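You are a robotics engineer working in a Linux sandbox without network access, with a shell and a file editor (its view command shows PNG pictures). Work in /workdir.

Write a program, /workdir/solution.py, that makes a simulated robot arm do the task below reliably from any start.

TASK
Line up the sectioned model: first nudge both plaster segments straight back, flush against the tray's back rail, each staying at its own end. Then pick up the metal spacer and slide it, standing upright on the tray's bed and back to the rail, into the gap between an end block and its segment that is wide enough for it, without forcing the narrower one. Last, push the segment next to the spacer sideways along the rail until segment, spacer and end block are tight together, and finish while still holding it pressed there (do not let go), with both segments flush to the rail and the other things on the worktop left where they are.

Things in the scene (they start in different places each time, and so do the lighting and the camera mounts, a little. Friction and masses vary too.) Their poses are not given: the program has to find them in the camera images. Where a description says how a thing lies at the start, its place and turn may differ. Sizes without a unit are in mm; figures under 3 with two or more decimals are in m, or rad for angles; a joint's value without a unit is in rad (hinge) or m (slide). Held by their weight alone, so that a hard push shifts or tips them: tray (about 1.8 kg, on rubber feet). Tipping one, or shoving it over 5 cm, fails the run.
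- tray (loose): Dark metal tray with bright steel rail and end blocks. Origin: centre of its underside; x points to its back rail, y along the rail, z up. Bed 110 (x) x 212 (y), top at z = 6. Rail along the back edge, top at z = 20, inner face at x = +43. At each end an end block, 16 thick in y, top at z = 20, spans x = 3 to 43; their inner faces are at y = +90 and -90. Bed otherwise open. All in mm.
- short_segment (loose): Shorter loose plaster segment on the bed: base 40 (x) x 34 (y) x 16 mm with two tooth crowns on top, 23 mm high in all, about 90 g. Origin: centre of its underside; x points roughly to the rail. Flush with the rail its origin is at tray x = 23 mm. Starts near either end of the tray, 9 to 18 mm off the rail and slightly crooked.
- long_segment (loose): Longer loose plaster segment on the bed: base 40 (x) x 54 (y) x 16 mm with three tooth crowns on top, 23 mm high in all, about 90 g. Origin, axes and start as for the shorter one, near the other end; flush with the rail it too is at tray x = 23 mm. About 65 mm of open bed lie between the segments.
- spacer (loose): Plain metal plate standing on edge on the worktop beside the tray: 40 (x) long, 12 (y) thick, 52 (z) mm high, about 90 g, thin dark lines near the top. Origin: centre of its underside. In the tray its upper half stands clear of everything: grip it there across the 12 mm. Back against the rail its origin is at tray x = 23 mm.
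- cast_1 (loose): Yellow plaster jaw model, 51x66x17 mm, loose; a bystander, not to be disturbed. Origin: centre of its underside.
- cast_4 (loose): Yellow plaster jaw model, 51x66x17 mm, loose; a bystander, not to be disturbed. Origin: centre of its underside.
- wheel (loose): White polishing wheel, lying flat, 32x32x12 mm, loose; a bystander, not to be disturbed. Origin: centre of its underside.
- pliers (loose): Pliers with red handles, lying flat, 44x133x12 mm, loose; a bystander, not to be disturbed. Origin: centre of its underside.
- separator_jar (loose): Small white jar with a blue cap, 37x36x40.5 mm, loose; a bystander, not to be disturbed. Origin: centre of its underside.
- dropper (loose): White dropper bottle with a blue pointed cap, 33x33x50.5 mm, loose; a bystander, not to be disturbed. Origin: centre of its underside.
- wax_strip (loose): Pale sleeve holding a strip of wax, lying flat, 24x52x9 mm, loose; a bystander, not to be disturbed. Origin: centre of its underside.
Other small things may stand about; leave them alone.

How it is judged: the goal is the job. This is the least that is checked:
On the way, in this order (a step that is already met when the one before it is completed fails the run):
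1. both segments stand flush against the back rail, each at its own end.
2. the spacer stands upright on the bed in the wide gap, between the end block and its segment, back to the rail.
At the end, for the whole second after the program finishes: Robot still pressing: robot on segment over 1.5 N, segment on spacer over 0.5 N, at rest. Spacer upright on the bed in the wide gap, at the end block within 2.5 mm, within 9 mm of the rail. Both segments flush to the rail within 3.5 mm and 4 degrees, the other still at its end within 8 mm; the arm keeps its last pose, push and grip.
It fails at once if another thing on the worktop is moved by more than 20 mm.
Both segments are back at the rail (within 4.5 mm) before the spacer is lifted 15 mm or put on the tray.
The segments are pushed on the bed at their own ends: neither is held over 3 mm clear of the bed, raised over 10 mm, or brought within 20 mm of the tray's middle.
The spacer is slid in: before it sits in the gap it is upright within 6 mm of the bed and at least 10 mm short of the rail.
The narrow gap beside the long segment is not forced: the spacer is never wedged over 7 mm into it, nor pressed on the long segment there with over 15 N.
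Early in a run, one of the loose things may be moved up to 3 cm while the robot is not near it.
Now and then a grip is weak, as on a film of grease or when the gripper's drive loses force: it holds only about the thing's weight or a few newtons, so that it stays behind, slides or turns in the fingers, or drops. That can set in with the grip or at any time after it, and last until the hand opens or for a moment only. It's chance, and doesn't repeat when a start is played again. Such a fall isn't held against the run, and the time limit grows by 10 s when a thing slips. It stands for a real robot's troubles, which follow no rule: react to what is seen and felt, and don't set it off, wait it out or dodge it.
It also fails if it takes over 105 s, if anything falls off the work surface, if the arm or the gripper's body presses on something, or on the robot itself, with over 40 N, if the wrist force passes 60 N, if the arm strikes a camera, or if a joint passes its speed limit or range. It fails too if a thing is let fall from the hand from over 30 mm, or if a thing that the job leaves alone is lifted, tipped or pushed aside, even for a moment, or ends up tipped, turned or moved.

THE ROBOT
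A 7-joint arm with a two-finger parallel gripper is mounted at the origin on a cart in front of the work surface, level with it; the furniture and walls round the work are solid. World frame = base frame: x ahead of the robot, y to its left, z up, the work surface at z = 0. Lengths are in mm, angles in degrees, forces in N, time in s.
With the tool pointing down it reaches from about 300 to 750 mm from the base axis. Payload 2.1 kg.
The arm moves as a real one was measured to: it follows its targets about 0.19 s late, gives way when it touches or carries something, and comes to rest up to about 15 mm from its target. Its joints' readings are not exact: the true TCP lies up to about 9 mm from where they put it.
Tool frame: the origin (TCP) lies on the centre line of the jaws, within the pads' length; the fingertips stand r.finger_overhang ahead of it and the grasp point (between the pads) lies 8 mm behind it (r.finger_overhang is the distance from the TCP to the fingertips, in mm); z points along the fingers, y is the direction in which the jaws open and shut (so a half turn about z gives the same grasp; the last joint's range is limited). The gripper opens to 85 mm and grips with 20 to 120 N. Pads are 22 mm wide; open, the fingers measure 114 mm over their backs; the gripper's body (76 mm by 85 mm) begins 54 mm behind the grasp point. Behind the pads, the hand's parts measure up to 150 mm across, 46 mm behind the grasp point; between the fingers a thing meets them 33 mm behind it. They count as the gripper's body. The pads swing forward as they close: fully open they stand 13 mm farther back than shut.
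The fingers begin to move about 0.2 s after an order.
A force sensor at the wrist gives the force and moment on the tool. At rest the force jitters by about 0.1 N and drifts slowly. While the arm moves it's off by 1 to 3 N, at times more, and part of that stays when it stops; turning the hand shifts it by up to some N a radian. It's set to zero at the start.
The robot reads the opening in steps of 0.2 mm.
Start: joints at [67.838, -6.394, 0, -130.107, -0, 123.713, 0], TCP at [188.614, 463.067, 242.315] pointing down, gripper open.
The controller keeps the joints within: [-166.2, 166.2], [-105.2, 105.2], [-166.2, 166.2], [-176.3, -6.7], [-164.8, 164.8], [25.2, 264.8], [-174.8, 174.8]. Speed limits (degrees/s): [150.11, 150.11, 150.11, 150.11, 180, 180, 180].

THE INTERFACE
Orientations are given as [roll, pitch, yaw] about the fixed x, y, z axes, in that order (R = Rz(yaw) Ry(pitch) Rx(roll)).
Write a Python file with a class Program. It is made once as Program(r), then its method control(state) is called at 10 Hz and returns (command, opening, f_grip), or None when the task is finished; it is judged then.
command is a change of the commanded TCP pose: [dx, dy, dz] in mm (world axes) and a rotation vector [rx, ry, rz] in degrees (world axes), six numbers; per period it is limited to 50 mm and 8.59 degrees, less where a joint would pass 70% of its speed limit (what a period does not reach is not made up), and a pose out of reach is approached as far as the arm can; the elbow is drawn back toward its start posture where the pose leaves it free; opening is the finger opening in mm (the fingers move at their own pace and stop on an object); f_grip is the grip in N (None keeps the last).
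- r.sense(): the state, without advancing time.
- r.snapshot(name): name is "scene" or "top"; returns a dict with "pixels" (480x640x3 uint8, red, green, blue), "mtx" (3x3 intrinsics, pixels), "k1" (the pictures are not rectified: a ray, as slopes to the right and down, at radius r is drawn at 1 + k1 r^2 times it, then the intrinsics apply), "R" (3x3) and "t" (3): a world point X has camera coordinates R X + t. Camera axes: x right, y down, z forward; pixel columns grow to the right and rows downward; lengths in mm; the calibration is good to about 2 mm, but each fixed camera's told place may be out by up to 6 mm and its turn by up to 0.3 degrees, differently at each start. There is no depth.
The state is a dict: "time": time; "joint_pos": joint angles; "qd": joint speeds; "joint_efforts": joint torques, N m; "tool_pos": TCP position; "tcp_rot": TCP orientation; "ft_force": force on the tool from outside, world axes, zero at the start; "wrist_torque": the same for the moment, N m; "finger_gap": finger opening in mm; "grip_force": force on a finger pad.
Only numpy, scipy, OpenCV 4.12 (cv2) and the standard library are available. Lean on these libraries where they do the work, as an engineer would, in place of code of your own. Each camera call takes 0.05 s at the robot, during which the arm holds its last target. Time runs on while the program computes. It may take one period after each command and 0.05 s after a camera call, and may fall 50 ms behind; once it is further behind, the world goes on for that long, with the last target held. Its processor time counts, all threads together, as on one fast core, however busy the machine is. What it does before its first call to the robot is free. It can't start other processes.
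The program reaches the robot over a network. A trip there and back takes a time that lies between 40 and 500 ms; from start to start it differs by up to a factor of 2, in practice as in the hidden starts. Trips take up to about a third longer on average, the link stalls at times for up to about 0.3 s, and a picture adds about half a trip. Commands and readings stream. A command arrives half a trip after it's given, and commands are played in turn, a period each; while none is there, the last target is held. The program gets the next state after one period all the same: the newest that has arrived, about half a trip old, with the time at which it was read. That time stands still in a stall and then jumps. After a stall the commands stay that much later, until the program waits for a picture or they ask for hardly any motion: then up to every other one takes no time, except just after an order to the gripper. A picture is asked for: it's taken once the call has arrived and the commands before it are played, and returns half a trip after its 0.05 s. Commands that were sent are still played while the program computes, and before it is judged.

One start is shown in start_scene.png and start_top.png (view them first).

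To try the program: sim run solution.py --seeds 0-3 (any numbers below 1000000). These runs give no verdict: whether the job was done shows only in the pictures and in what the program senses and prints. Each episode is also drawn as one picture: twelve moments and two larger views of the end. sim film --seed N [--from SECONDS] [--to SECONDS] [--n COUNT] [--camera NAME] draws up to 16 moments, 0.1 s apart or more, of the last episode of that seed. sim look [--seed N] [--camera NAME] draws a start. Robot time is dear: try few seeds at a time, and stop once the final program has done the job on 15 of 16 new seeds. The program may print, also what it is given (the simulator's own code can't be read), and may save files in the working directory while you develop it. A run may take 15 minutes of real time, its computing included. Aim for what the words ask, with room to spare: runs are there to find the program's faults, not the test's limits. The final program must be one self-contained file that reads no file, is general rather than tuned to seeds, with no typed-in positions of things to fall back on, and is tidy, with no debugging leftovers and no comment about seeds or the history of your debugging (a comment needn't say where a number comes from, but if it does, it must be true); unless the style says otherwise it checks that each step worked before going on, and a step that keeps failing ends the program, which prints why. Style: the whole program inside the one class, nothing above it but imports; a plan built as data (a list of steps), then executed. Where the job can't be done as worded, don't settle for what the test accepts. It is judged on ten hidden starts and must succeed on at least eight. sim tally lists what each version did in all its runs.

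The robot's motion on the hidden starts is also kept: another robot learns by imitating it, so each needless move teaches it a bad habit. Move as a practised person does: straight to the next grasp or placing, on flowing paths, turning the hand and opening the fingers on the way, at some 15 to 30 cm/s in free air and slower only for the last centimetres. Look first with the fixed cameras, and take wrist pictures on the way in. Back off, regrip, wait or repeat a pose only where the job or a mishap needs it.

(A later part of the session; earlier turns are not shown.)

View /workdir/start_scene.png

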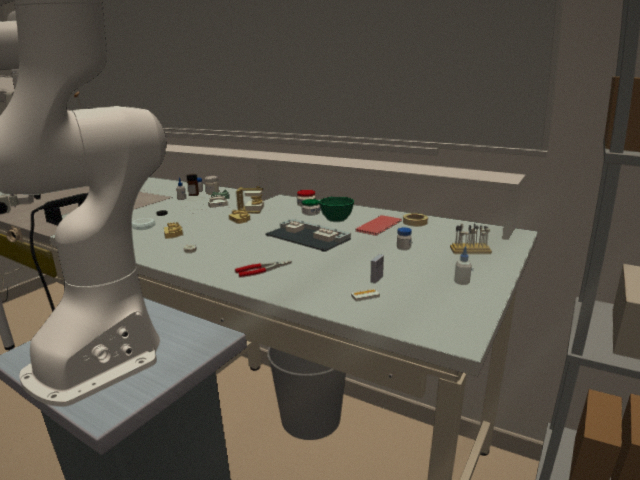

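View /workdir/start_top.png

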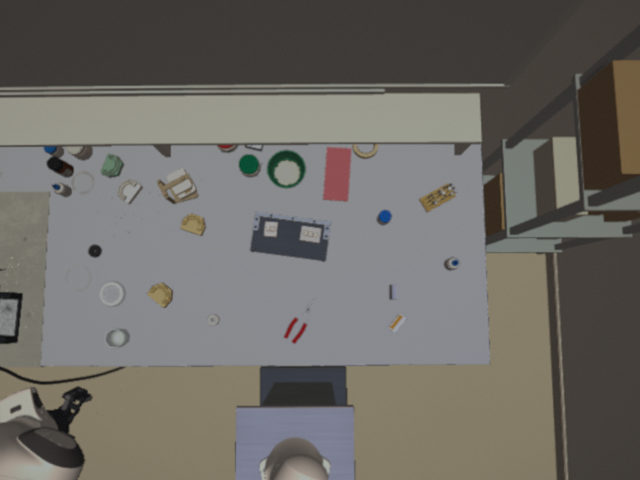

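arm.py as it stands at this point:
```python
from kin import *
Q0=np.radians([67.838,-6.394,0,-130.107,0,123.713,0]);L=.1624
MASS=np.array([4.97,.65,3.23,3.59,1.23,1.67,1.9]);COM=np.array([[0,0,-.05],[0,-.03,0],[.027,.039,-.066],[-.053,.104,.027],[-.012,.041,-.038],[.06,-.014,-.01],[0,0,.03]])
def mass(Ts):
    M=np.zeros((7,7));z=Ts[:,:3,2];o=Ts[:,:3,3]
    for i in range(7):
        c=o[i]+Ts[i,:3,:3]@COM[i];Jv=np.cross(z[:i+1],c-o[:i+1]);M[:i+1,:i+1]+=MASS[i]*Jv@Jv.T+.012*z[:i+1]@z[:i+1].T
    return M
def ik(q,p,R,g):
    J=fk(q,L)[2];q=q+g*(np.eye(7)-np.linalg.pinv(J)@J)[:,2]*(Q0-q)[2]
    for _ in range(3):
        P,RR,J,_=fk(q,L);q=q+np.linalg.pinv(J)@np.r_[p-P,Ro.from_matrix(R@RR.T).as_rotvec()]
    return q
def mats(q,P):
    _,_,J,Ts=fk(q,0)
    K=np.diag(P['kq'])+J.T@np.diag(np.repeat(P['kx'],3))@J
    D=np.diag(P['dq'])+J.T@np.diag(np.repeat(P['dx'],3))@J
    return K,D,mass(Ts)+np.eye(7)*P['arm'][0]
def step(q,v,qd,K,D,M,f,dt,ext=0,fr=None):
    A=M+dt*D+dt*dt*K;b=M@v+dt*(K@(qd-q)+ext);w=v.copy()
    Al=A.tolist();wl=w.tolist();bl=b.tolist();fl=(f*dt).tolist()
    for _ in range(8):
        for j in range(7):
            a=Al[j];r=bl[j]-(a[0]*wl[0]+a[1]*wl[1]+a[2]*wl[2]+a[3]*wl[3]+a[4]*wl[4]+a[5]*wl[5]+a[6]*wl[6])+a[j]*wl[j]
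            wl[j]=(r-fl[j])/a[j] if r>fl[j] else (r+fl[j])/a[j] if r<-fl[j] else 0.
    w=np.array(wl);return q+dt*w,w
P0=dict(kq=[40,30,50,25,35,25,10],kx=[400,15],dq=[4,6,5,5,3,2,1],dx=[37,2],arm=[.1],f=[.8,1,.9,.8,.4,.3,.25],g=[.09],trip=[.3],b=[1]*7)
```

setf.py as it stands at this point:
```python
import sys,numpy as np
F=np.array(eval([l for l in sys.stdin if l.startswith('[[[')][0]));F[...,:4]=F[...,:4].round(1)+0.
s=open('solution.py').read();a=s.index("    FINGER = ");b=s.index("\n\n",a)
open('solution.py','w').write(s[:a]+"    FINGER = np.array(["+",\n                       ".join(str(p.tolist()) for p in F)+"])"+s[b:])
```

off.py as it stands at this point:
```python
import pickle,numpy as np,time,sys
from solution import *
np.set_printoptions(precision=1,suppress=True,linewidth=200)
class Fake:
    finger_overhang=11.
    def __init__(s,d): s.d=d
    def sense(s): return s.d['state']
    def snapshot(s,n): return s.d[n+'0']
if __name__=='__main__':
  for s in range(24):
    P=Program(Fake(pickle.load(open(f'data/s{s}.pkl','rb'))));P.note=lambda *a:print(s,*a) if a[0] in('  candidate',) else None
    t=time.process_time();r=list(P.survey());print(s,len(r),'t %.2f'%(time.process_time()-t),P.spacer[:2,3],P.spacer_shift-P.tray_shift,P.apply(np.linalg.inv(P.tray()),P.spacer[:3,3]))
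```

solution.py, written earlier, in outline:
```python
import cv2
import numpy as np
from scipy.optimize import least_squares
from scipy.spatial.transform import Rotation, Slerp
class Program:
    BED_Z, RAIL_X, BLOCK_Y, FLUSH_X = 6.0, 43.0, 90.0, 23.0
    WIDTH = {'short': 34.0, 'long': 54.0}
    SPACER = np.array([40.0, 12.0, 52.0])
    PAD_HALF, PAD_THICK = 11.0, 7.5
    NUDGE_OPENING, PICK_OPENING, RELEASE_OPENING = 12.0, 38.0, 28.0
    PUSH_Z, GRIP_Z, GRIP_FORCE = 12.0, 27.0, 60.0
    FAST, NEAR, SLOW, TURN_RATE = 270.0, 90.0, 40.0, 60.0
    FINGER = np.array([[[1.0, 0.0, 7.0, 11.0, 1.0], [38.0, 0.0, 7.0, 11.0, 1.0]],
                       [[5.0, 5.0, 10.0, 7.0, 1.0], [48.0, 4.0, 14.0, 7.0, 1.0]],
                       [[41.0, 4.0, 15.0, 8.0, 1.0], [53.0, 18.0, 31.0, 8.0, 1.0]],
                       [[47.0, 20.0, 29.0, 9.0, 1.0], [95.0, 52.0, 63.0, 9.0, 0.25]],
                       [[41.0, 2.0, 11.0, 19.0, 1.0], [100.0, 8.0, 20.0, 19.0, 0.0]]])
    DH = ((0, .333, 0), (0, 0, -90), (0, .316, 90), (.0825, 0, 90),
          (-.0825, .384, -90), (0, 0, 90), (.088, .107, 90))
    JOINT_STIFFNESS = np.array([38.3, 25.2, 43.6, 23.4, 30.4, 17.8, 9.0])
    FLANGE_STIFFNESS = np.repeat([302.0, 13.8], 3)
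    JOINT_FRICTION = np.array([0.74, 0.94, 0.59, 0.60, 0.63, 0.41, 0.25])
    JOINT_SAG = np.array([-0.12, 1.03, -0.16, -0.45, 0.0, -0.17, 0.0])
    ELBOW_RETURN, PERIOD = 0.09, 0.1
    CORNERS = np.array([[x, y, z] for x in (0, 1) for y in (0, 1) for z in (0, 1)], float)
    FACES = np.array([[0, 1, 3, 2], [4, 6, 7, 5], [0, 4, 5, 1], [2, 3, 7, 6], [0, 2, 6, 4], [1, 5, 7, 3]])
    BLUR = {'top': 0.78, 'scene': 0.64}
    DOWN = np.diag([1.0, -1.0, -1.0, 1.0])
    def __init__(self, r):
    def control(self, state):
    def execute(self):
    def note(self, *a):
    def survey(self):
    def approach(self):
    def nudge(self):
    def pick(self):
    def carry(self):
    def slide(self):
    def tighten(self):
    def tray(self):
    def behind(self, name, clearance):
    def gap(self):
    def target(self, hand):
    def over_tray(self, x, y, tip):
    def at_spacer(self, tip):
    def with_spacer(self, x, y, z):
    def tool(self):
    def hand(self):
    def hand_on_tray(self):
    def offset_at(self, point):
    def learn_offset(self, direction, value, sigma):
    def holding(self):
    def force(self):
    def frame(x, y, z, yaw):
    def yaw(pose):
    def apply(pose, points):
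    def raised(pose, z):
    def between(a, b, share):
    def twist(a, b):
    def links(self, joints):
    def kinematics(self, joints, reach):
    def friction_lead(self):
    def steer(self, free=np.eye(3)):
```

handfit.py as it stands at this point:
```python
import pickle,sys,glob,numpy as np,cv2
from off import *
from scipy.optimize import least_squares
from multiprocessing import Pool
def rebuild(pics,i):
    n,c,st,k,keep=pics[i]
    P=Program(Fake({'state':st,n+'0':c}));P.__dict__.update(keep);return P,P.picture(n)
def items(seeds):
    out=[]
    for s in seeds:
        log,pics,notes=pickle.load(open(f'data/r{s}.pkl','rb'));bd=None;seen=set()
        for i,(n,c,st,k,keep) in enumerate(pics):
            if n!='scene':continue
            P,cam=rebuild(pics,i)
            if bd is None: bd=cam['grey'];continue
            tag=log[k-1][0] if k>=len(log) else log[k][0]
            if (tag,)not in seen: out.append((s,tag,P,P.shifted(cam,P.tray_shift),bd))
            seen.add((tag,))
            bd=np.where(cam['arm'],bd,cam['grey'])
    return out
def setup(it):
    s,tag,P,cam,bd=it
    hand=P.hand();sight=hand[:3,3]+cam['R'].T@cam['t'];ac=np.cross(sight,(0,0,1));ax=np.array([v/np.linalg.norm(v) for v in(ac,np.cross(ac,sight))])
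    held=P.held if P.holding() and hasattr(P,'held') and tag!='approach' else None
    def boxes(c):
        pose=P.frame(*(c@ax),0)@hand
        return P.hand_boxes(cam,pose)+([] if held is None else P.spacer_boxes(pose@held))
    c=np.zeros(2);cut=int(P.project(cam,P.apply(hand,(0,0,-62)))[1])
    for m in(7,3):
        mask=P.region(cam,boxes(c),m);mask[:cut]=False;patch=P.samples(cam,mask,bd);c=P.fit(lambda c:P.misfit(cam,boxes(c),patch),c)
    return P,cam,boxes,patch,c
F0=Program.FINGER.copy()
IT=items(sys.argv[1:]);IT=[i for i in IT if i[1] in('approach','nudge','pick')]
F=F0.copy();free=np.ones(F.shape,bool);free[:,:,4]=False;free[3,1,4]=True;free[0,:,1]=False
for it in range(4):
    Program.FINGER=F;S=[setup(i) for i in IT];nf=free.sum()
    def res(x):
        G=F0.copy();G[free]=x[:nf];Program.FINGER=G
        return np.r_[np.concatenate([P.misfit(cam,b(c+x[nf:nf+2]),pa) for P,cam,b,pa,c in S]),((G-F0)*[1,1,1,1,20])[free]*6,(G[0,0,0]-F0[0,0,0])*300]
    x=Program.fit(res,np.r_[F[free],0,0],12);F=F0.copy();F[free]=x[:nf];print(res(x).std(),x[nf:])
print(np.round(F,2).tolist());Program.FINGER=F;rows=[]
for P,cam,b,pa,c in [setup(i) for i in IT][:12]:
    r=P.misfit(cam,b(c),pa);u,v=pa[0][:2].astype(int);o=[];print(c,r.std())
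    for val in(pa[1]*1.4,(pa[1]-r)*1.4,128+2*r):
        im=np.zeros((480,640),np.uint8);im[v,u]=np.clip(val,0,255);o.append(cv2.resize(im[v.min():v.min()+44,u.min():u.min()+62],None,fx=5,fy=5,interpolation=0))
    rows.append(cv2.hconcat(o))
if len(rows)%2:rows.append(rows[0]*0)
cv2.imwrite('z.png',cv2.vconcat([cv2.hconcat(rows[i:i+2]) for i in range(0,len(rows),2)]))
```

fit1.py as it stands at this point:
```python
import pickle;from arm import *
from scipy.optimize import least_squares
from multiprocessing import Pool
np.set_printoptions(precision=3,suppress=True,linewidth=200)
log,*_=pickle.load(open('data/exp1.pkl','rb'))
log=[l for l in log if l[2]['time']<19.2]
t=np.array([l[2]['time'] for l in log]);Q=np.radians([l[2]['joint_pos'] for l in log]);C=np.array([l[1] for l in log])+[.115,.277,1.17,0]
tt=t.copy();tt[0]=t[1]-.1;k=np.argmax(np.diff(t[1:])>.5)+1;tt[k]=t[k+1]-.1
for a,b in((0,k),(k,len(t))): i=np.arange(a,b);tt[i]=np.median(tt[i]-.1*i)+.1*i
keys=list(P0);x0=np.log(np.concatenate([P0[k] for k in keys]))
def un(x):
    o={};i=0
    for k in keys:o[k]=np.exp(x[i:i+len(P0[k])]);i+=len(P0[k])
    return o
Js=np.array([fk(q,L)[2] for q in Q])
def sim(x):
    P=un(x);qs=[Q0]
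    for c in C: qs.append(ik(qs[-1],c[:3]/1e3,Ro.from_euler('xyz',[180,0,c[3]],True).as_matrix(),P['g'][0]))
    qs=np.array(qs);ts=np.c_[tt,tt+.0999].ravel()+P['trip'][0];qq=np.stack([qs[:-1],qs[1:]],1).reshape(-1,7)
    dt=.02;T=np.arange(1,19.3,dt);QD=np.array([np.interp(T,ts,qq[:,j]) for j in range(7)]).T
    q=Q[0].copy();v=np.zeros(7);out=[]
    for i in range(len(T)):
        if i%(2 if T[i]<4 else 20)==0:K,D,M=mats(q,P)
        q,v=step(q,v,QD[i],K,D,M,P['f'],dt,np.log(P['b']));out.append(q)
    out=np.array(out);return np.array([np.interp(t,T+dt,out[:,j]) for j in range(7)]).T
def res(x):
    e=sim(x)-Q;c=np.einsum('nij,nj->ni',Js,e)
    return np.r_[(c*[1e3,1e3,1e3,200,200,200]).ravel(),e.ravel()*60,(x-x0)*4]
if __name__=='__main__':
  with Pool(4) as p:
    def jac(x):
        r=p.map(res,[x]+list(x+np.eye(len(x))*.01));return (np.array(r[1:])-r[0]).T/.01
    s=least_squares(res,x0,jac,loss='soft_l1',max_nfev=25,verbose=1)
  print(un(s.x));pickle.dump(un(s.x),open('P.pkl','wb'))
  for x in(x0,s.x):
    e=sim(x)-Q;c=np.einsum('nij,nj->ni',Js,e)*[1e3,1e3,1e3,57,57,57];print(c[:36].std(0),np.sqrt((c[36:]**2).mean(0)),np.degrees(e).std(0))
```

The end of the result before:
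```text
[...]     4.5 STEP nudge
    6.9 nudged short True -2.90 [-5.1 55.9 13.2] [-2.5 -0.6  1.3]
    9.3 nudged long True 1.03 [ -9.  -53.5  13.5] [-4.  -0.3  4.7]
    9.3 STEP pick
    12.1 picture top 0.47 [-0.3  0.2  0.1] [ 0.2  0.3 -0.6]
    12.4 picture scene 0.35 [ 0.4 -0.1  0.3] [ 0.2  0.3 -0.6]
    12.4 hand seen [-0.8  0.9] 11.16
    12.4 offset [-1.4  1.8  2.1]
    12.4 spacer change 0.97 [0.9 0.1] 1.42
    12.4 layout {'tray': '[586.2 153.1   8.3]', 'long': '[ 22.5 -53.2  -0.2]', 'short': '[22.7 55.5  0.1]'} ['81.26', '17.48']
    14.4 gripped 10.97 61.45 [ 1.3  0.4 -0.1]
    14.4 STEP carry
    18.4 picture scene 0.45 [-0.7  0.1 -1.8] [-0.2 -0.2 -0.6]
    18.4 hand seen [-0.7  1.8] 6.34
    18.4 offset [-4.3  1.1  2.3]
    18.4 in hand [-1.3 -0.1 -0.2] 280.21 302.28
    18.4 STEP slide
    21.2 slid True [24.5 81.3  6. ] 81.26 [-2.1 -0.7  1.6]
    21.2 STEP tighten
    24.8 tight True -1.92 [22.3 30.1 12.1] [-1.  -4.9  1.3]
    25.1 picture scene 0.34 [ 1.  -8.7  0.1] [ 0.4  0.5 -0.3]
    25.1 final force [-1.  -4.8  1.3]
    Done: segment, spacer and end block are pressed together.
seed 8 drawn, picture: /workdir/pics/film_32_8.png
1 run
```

```bash
cd /workdir; export OMP_NUM_THREADS=1 OPENBLAS_NUM_THREADS=1
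cat > ends.py <<'E'
import pickle,sys,cv2,numpy as np
from solution import *
out=[]
for s in sys.argv[1:]:
    log,pics,notes=pickle.load(open(f'data/r{s}.pkl','rb'))
    for n,c,st,k,keep in pics[-2:]:
        u,v=Program.project(c,[*keep['layout']['tray'][:2],30]).astype(int)
        im=cv2.resize(np.clip(c['pixels'][v-35:v+30,u-48:u+48,::-1]*(190/np.median(c['pixels'][250:300,260:400])),0,255).astype(np.uint8),None,fx=5,fy=5,interpolation=cv2.INTER_CUBIC)
        cv2.putText(im,s,(5,20),0,.7,(0,0,255),2);out.append(im)
while len(out)%4:out.append(out[0]*0)
cv2.imwrite('e.png',cv2.vconcat([cv2.hconcat(out[i:i+4]) for i in range(0,len(out),4)]))
E
python3 ends.py 0 1 5 8
cat > fit2.py <<'E'
import pickle,sys;from arm import *
from scipy.optimize import least_squares
from multiprocessing import Pool
np.set_printoptions(precision=2,suppress=True,linewidth=200)
PB=pickle.load(open('P.pkl','rb'))
def job(seed):
    log,pics,notes=pickle.load(open(f'data/r{seed}.pkl','rb'))
    # free-air stretches, each starting at a picture
    cut=sorted({p[3] for p in pics});d0=log[0][3]
    p,R=np.array([188.614,463.067,242.315]),Ro.from_euler('xyz',[180,0,67.838],True);qs=[Q0]
    for l in log:
        if l[5] is None:break
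        p=p+l[5][0][:3];R=Ro.from_rotvec(l[5][0][3:],True)*R;qs.append(ik(qs[-1],p/1e3,R.as_matrix(),.09))
    qs=np.array(qs);segs=[]
    for a,b in zip(cut,cut[1:]):
        n=b-a if log[a][0] in('approach','pick') else 17 if log[a][0]=='nudge' else 0
        if n<10:continue
        b=a+n;t=np.array([l[1]['time'] for l in log[a+1:b]]);i=np.arange(1,n)
        t0=np.median(t-.1*i);segs.append((t-t0,np.radians([l[1]['joint_pos'] for l in log[a+1:b]]),qs[a:b+1]))
    Js=[np.array([fk(q,L)[2] for q in s[1]]) for s in segs]
    def res(x):
        P=dict(PB);P['f']=PB['f']*np.exp(x[:7]);b=np.log(PB['b'])+x[7:14];P['kq']=PB['kq']*np.exp(x[14]);P['kx']=PB['kx']*np.exp(x[15]);o=[]
        for k,((t,Q,qs),J) in enumerate(zip(segs,Js)):
            tt=.1*np.arange(len(qs)-1)+.3+x[16+k];dt=.02;T=np.arange(0,t[-1]+.1,dt)
            ts=np.c_[tt,tt+.0999].ravel();qq=np.stack([qs[:-1],qs[1:]],1).reshape(-1,7);QD=np.array([np.interp(T,ts,qq[:,j]) for j in range(7)]).T
            q=Q[0].copy();v=np.zeros(7);out=[]
            for i in range(len(T)):
                if i%3==0:K,D,M=mats(q,P)
                q,v=step(q,v,QD[i],K,D,M,P['f'],dt,b);out.append(q)
            out=np.array(out);e=np.array([np.interp(t,T+dt,out[:,j]) for j in range(7)]).T-Q
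            o+=[(np.einsum('nij,nj->ni',J,e)*[1e3,1e3,1e3,200,200,200]).ravel()]
        return np.r_[np.concatenate(o),x[:16]*5]
    x0=np.zeros(16+len(segs));s=least_squares(res,x0,diff_step=None,jac=lambda x:(lambda r:np.array([(res(x+d)-r)/.01 for d in np.eye(len(x))*.01]).T)(res(x)),loss='soft_l1',f_scale=.5,max_nfev=15)
    return seed,np.exp(s.x[:7]),s.x[7:14],np.exp(s.x[14:16]),s.x[16:]+.3,np.median(abs(s.fun))
with Pool(4) as p:
    for r in p.map(job,sys.argv[1:]):print(*r)
E
python3 fit2.py 0 1 5 8
```

View /workdir/e.png

```text
0 [0.97 1.01 0.95 1.03 0.99 1.24 1.2 ] [-0.04  0.09  0.2  -0.04 -0.04  0.11  0.02] [0.97 1.09] [0.32 0.32 0.32] 0.16309364035152257
1 [0.93 1.38 1.03 0.84 0.95 1.3  1.11] [-0.1   0.36  0.42 -0.17 -0.09  0.14  0.04] [0.94 1.06] [0.24 0.22 0.24] 0.20378446354181085
5 [0.91 1.11 0.91 0.88 0.87 1.26 0.99] [-0.07  0.17  0.35 -0.16 -0.12  0.15  0.05] [0.89 0.99] [0.32 0.29 0.35] 0.2599652413753624
8 [0.84 1.02 0.76 0.9  0.82 1.2  1.07] [-0.02  0.17  0.17 -0.11 -0.01  0.13  0.03] [0.91 1.04] [0.24 0.25 0.24] 0.2099918642788821
```

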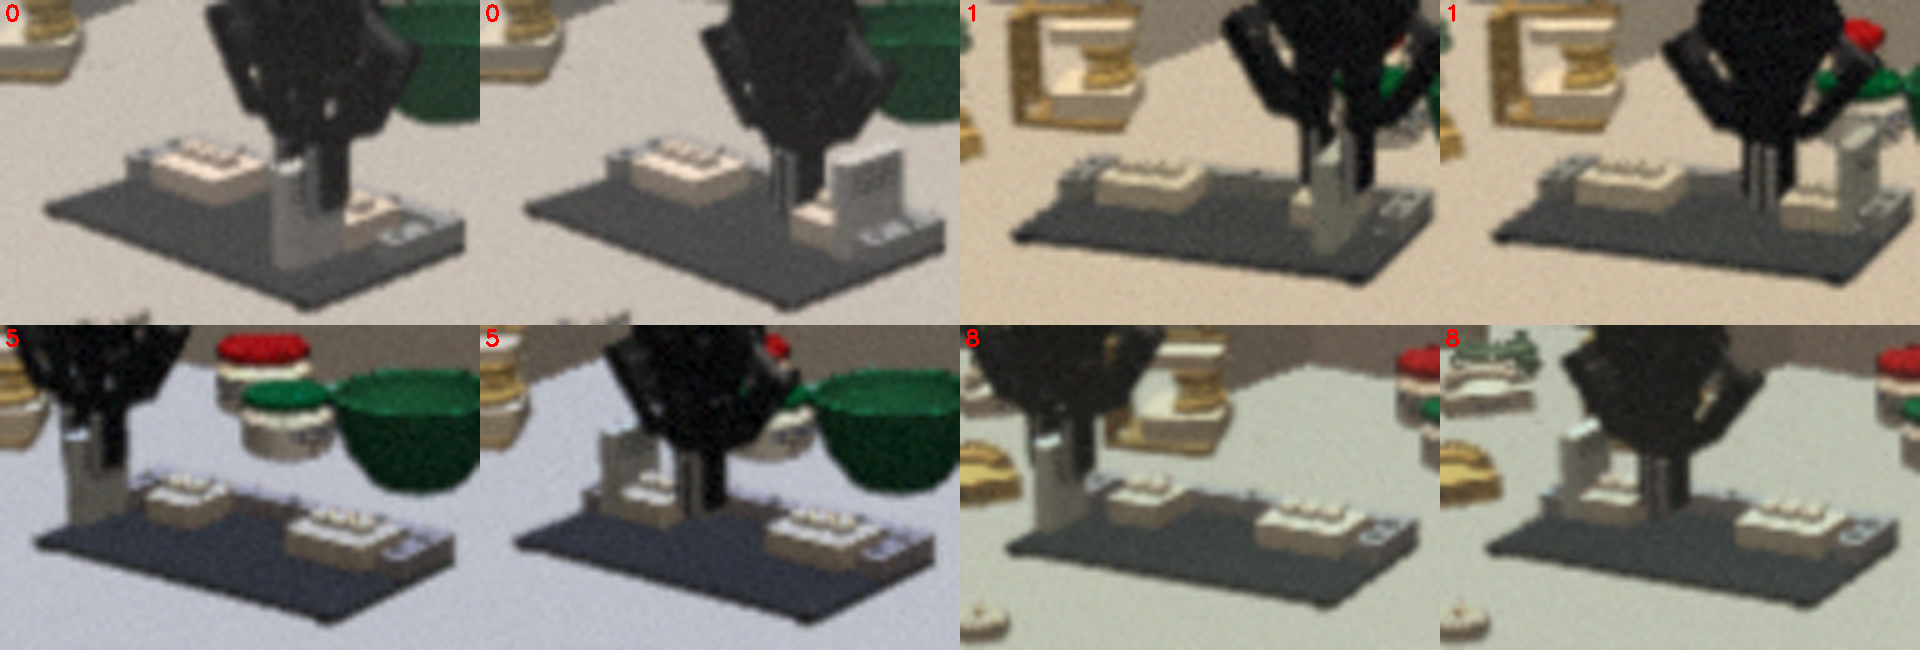

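```bash
cd /workdir; export OMP_NUM_THREADS=1 OPENBLAS_NUM_THREADS=1
python3 handfit.py 0 1 5 8 a b | tee hf.txt; python3 setf.py < hf.txt
cat > cal.py <<'E'
import pickle,sys,numpy as np
from off import *
def rebuild(pics,i):
    n,c,st,k,keep=pics[i]
    P=Program(Fake({'state':st,n+'0':c}));P.__dict__.update(keep);return P,P.picture(n)
def meas(s):
    log,pics,notes=pickle.load(open(f'data/r{s}.pkl','rb'));bd=None;M=[];K=notes[-1][3]
    t=K['layout']['tray'];T=Program.frame(*t[:2],0,t[2])
    for i,(n,c,st,k,keep) in enumerate(pics):
        if n!='scene':continue
        P,cam=rebuild(pics,i)
        if bd is None: bd=cam['grey'];continue
        tag=log[k][0] if k<len(log) else 'tighten'
        P.backdrop={'scene':bd};got=[];P.learn_offset=lambda d,v,sg,*a:got.append((k,tag+'-v%d'%len(got),st,d,v))
        P.calibrate(P.shifted(cam,P.spacer_shift if tag=='pick' else P.tray_shift),holding=tag=='slide');M+=got
        bd=np.where(cam['arm'],bd,cam['grey'])
    tip=lambda st:P.apply(np.linalg.inv(T),st['tool_pos']+Rotation.from_euler('xyz',st['tcp_rot'],True).apply([0,0,8]))
    for k,a,st,keep in notes:
        if a[0]=='nudged':M.append((k,'nudge-x',st,T[:3,0],-8-tip(st)[0]))
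    st=pics[-1][2];M.append((len(log),'tight-y',st,T[:3,1],K['side']*32-tip(st)[1]))
    return sorted(M,key=lambda m:m[0]),K,T
if __name__=='__main__':
  D={}
  for s in sys.argv[1:]:
    M,K,T=D[s]=meas(s);print('seed',s,K['side'],K['layout']['tray'])
    if len(sys.argv)<7:
      for k,tag,st,d,v in M:print('   ',tag,st['tool_pos'],np.round(d*100),'%.2f'%v)
  pickle.dump(D,open('meas.pkl','wb'))
E
python3 cal.py 0 1 5 8
```

View /workdir/z.png

```text
8.980017609326328 [ 0.  -0.4]
9.044703480409666 [ 0. -0.]
9.042986900296013 [ 0. -0.]
9.040515654625827 [0. 0.]
[[[1.0, 0.0, 6.42, 10.69, 1.0], [38.9, 0.0, 9.31, 9.81, 1.0]], [[7.64, -0.8, 12.77, 6.54, 1.0], [49.49, 1.49, 14.45, 5.38, 1.0]], [[40.35, 4.0, 18.22, 4.06, 1.0], [54.1, 14.7, 31.75, 5.31, 1.0]], [[45.73, 18.44, 30.47, 10.72, 1.0], [91.16, 51.73, 66.18, 12.07, 0.23]], [[40.7, 3.93, 13.9, 10.89, 1.0], [103.38, 1.09, 22.81, 19.22, 0.0]]]
[-2.7  2.7] 8.98894307593328
[-0.5 -0.2] 14.048061102271081
[-13.   2.] 7.906262028947745
[-3.7 -0.7] 7.779835894635654
[-5.9  1.2] 8.625325726305261
[-1.7  2.4] 7.896179769338168
[-3.  0.] 8.173044298186772
[-2.6  1.9] 9.163345076918043
[-2.8  3.1] 6.936023930828017
[-2.6  3.2] 7.086344405751395
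seed 0 -1.0 [561.    9.3 -14.1]
    nudge-v0 [543.3  72.1  59.7] [ 61. -79.   0.] -2.69
    nudge-v1 [543.3  72.1  59.7] [24. 18. 95.] 2.69
    nudge-x [566.1  62.2  21.6] [ 97. -24.   0.] -0.10
    nudge-x [538.5 -44.4  22.3] [ 97. -24.   0.] 0.78
    pick-v0 [ 464.5 -233.3   80.6] [ 43. -90.   0.] -3.57
    pick-v1 [ 464.5 -233.3   80.6] [31. 15. 94.] 2.90
    slide-v0 [513.9 -66.1  48.8] [ 54. -84.   0.] -2.78
    slide-v1 [513.9 -66.1  48.8] [28. 18. 94.] 2.75
    tighten-v0 [572.6 -32.4  21. ] [ 54. -84.   0.] -3.74
    tighten-v1 [572.6 -32.4  21. ] [28. 18. 94.] 4.04
    tight-y [572.6 -32.4  21. ] [24. 97.  0.] 5.64
seed 1 -1.0 [608.8 111.2  12.8]
    nudge-v0 [561.  156.7  59.5] [ 64. -77.   0.] -12.97
    nudge-v1 [561.  156.7  59.5] [22. 19. 96.] 1.99
    nudge-x [596.3 152.5  22. ] [98. 22.  0.] -4.92
    nudge-x [619.5  45.4  21.8] [98. 22.  0.] -3.82
    pick-v0 [ 614.4 -301.9   81.3] [ 31. -95.   0.] -15.10
    pick-v1 [ 614.4 -301.9   81.3] [30. 10. 95.] 1.60
    slide-v0 [607.5  15.8  47.2] [ 55. -83.   0.] -13.91
    slide-v1 [607.5  15.8  47.2] [26. 17. 95.] 2.34
    tighten-v0 [645.7  72.7  20.5] [ 57. -82.   0.] -15.09
    tighten-v1 [645.7  72.7  20.5] [26. 18. 95.] 2.99
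    tight-y [645.7  72.7  20.5] [-22.  98.   0.] 13.65
seed 5 1.0 [624.4  41.3  -6.3]
    nudge-v0 [592.6 100.8  58.9] [ 60. -80.   0.] -5.88
    nudge-v1 [592.6 100.8  58.9] [24. 18. 96.] 1.19
    nudge-x [625.6  92.   22.8] [ 99. -11.   0.] -3.64
    nudge-x [612.8 -15.4  23.1] [ 99. -11.   0.] -2.63
    pick-v0 [ 605.6 -251.5   81.4] [ 35. -94.   0.] -8.12
    pick-v1 [ 605.6 -251.5   81.4] [29. 11. 95.] 1.54
    slide-v0 [611.5 120.4  50.9] [ 60. -80.   0.] -6.57
    slide-v1 [611.5 120.4  50.9] [23. 18. 96.] 1.59
    tighten-v0 [652.2  63.6  22. ] [ 56. -83.   0.] -6.76
    tighten-v1 [652.2  63.6  22. ] [26. 17. 95.] 1.78
    tight-y [652.2  63.6  22. ] [11. 99.  0.] 6.79
seed 8 1.0 [586.2 153.1   8.3]
    nudge-v0 [547.2 203.9  59.1] [ 66. -75.   0.] -3.04
    nudge-v1 [547.2 203.9  59.1] [22. 19. 96.] 0.05
    nudge-x [574.6 205.   23.6] [99. 14.  0.] -4.01
    nudge-x [588.9  98.3  23. ] [99. 14.  0.] -2.79
    pick-v0 [ 490.4 -254.7   82.1] [ 38. -92.   0.] -2.15
    pick-v1 [ 490.4 -254.7   82.1] [32. 14. 94.] 1.56
    slide-v0 [552.7 229.3  49.6] [ 67. -74.   0.] -3.85
    slide-v1 [552.7 229.3  49.6] [22. 20. 96.] 1.27
    tighten-v0 [608.  185.   20.8] [ 63. -78.   0.] -4.22
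    tighten-v1 [608.  185.   20.8] [24. 20. 95.] 1.10
    tight-y [608.  185.   20.8] [-14.  99.   0.] 3.62
```

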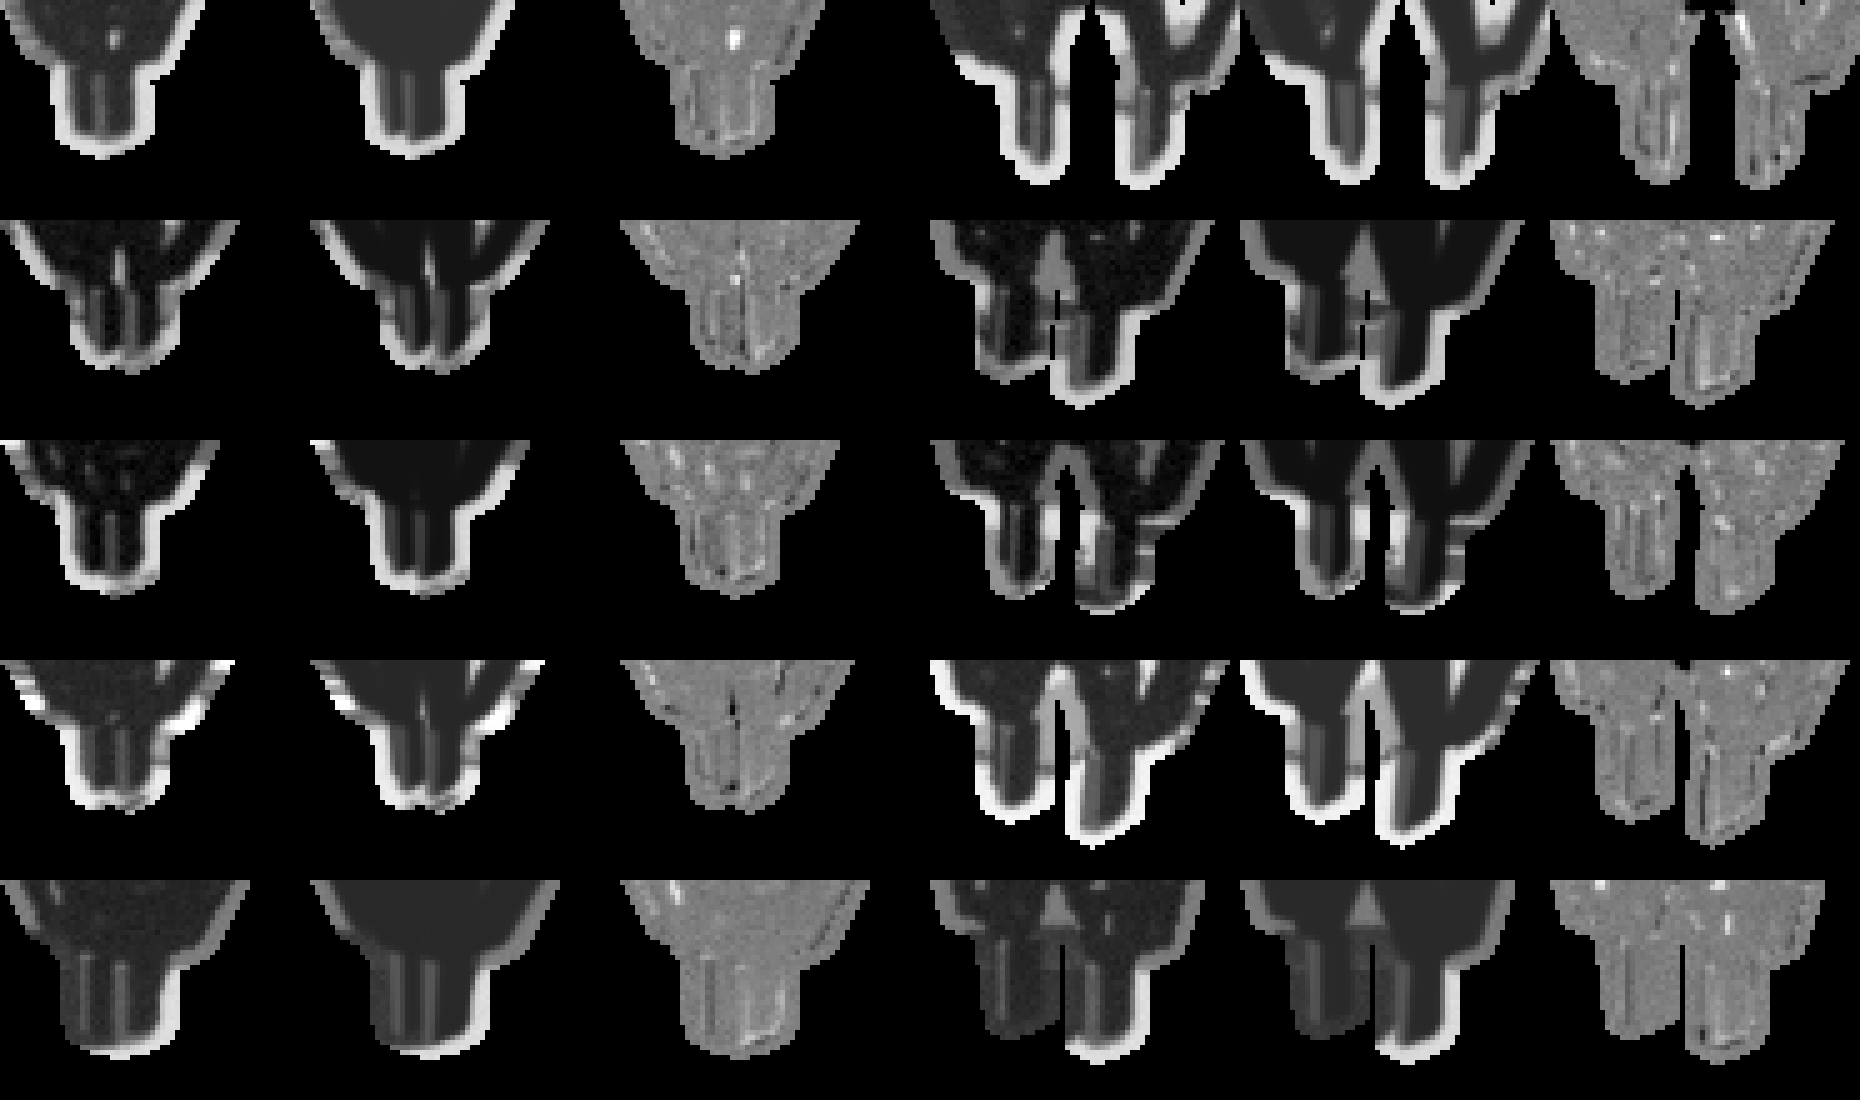

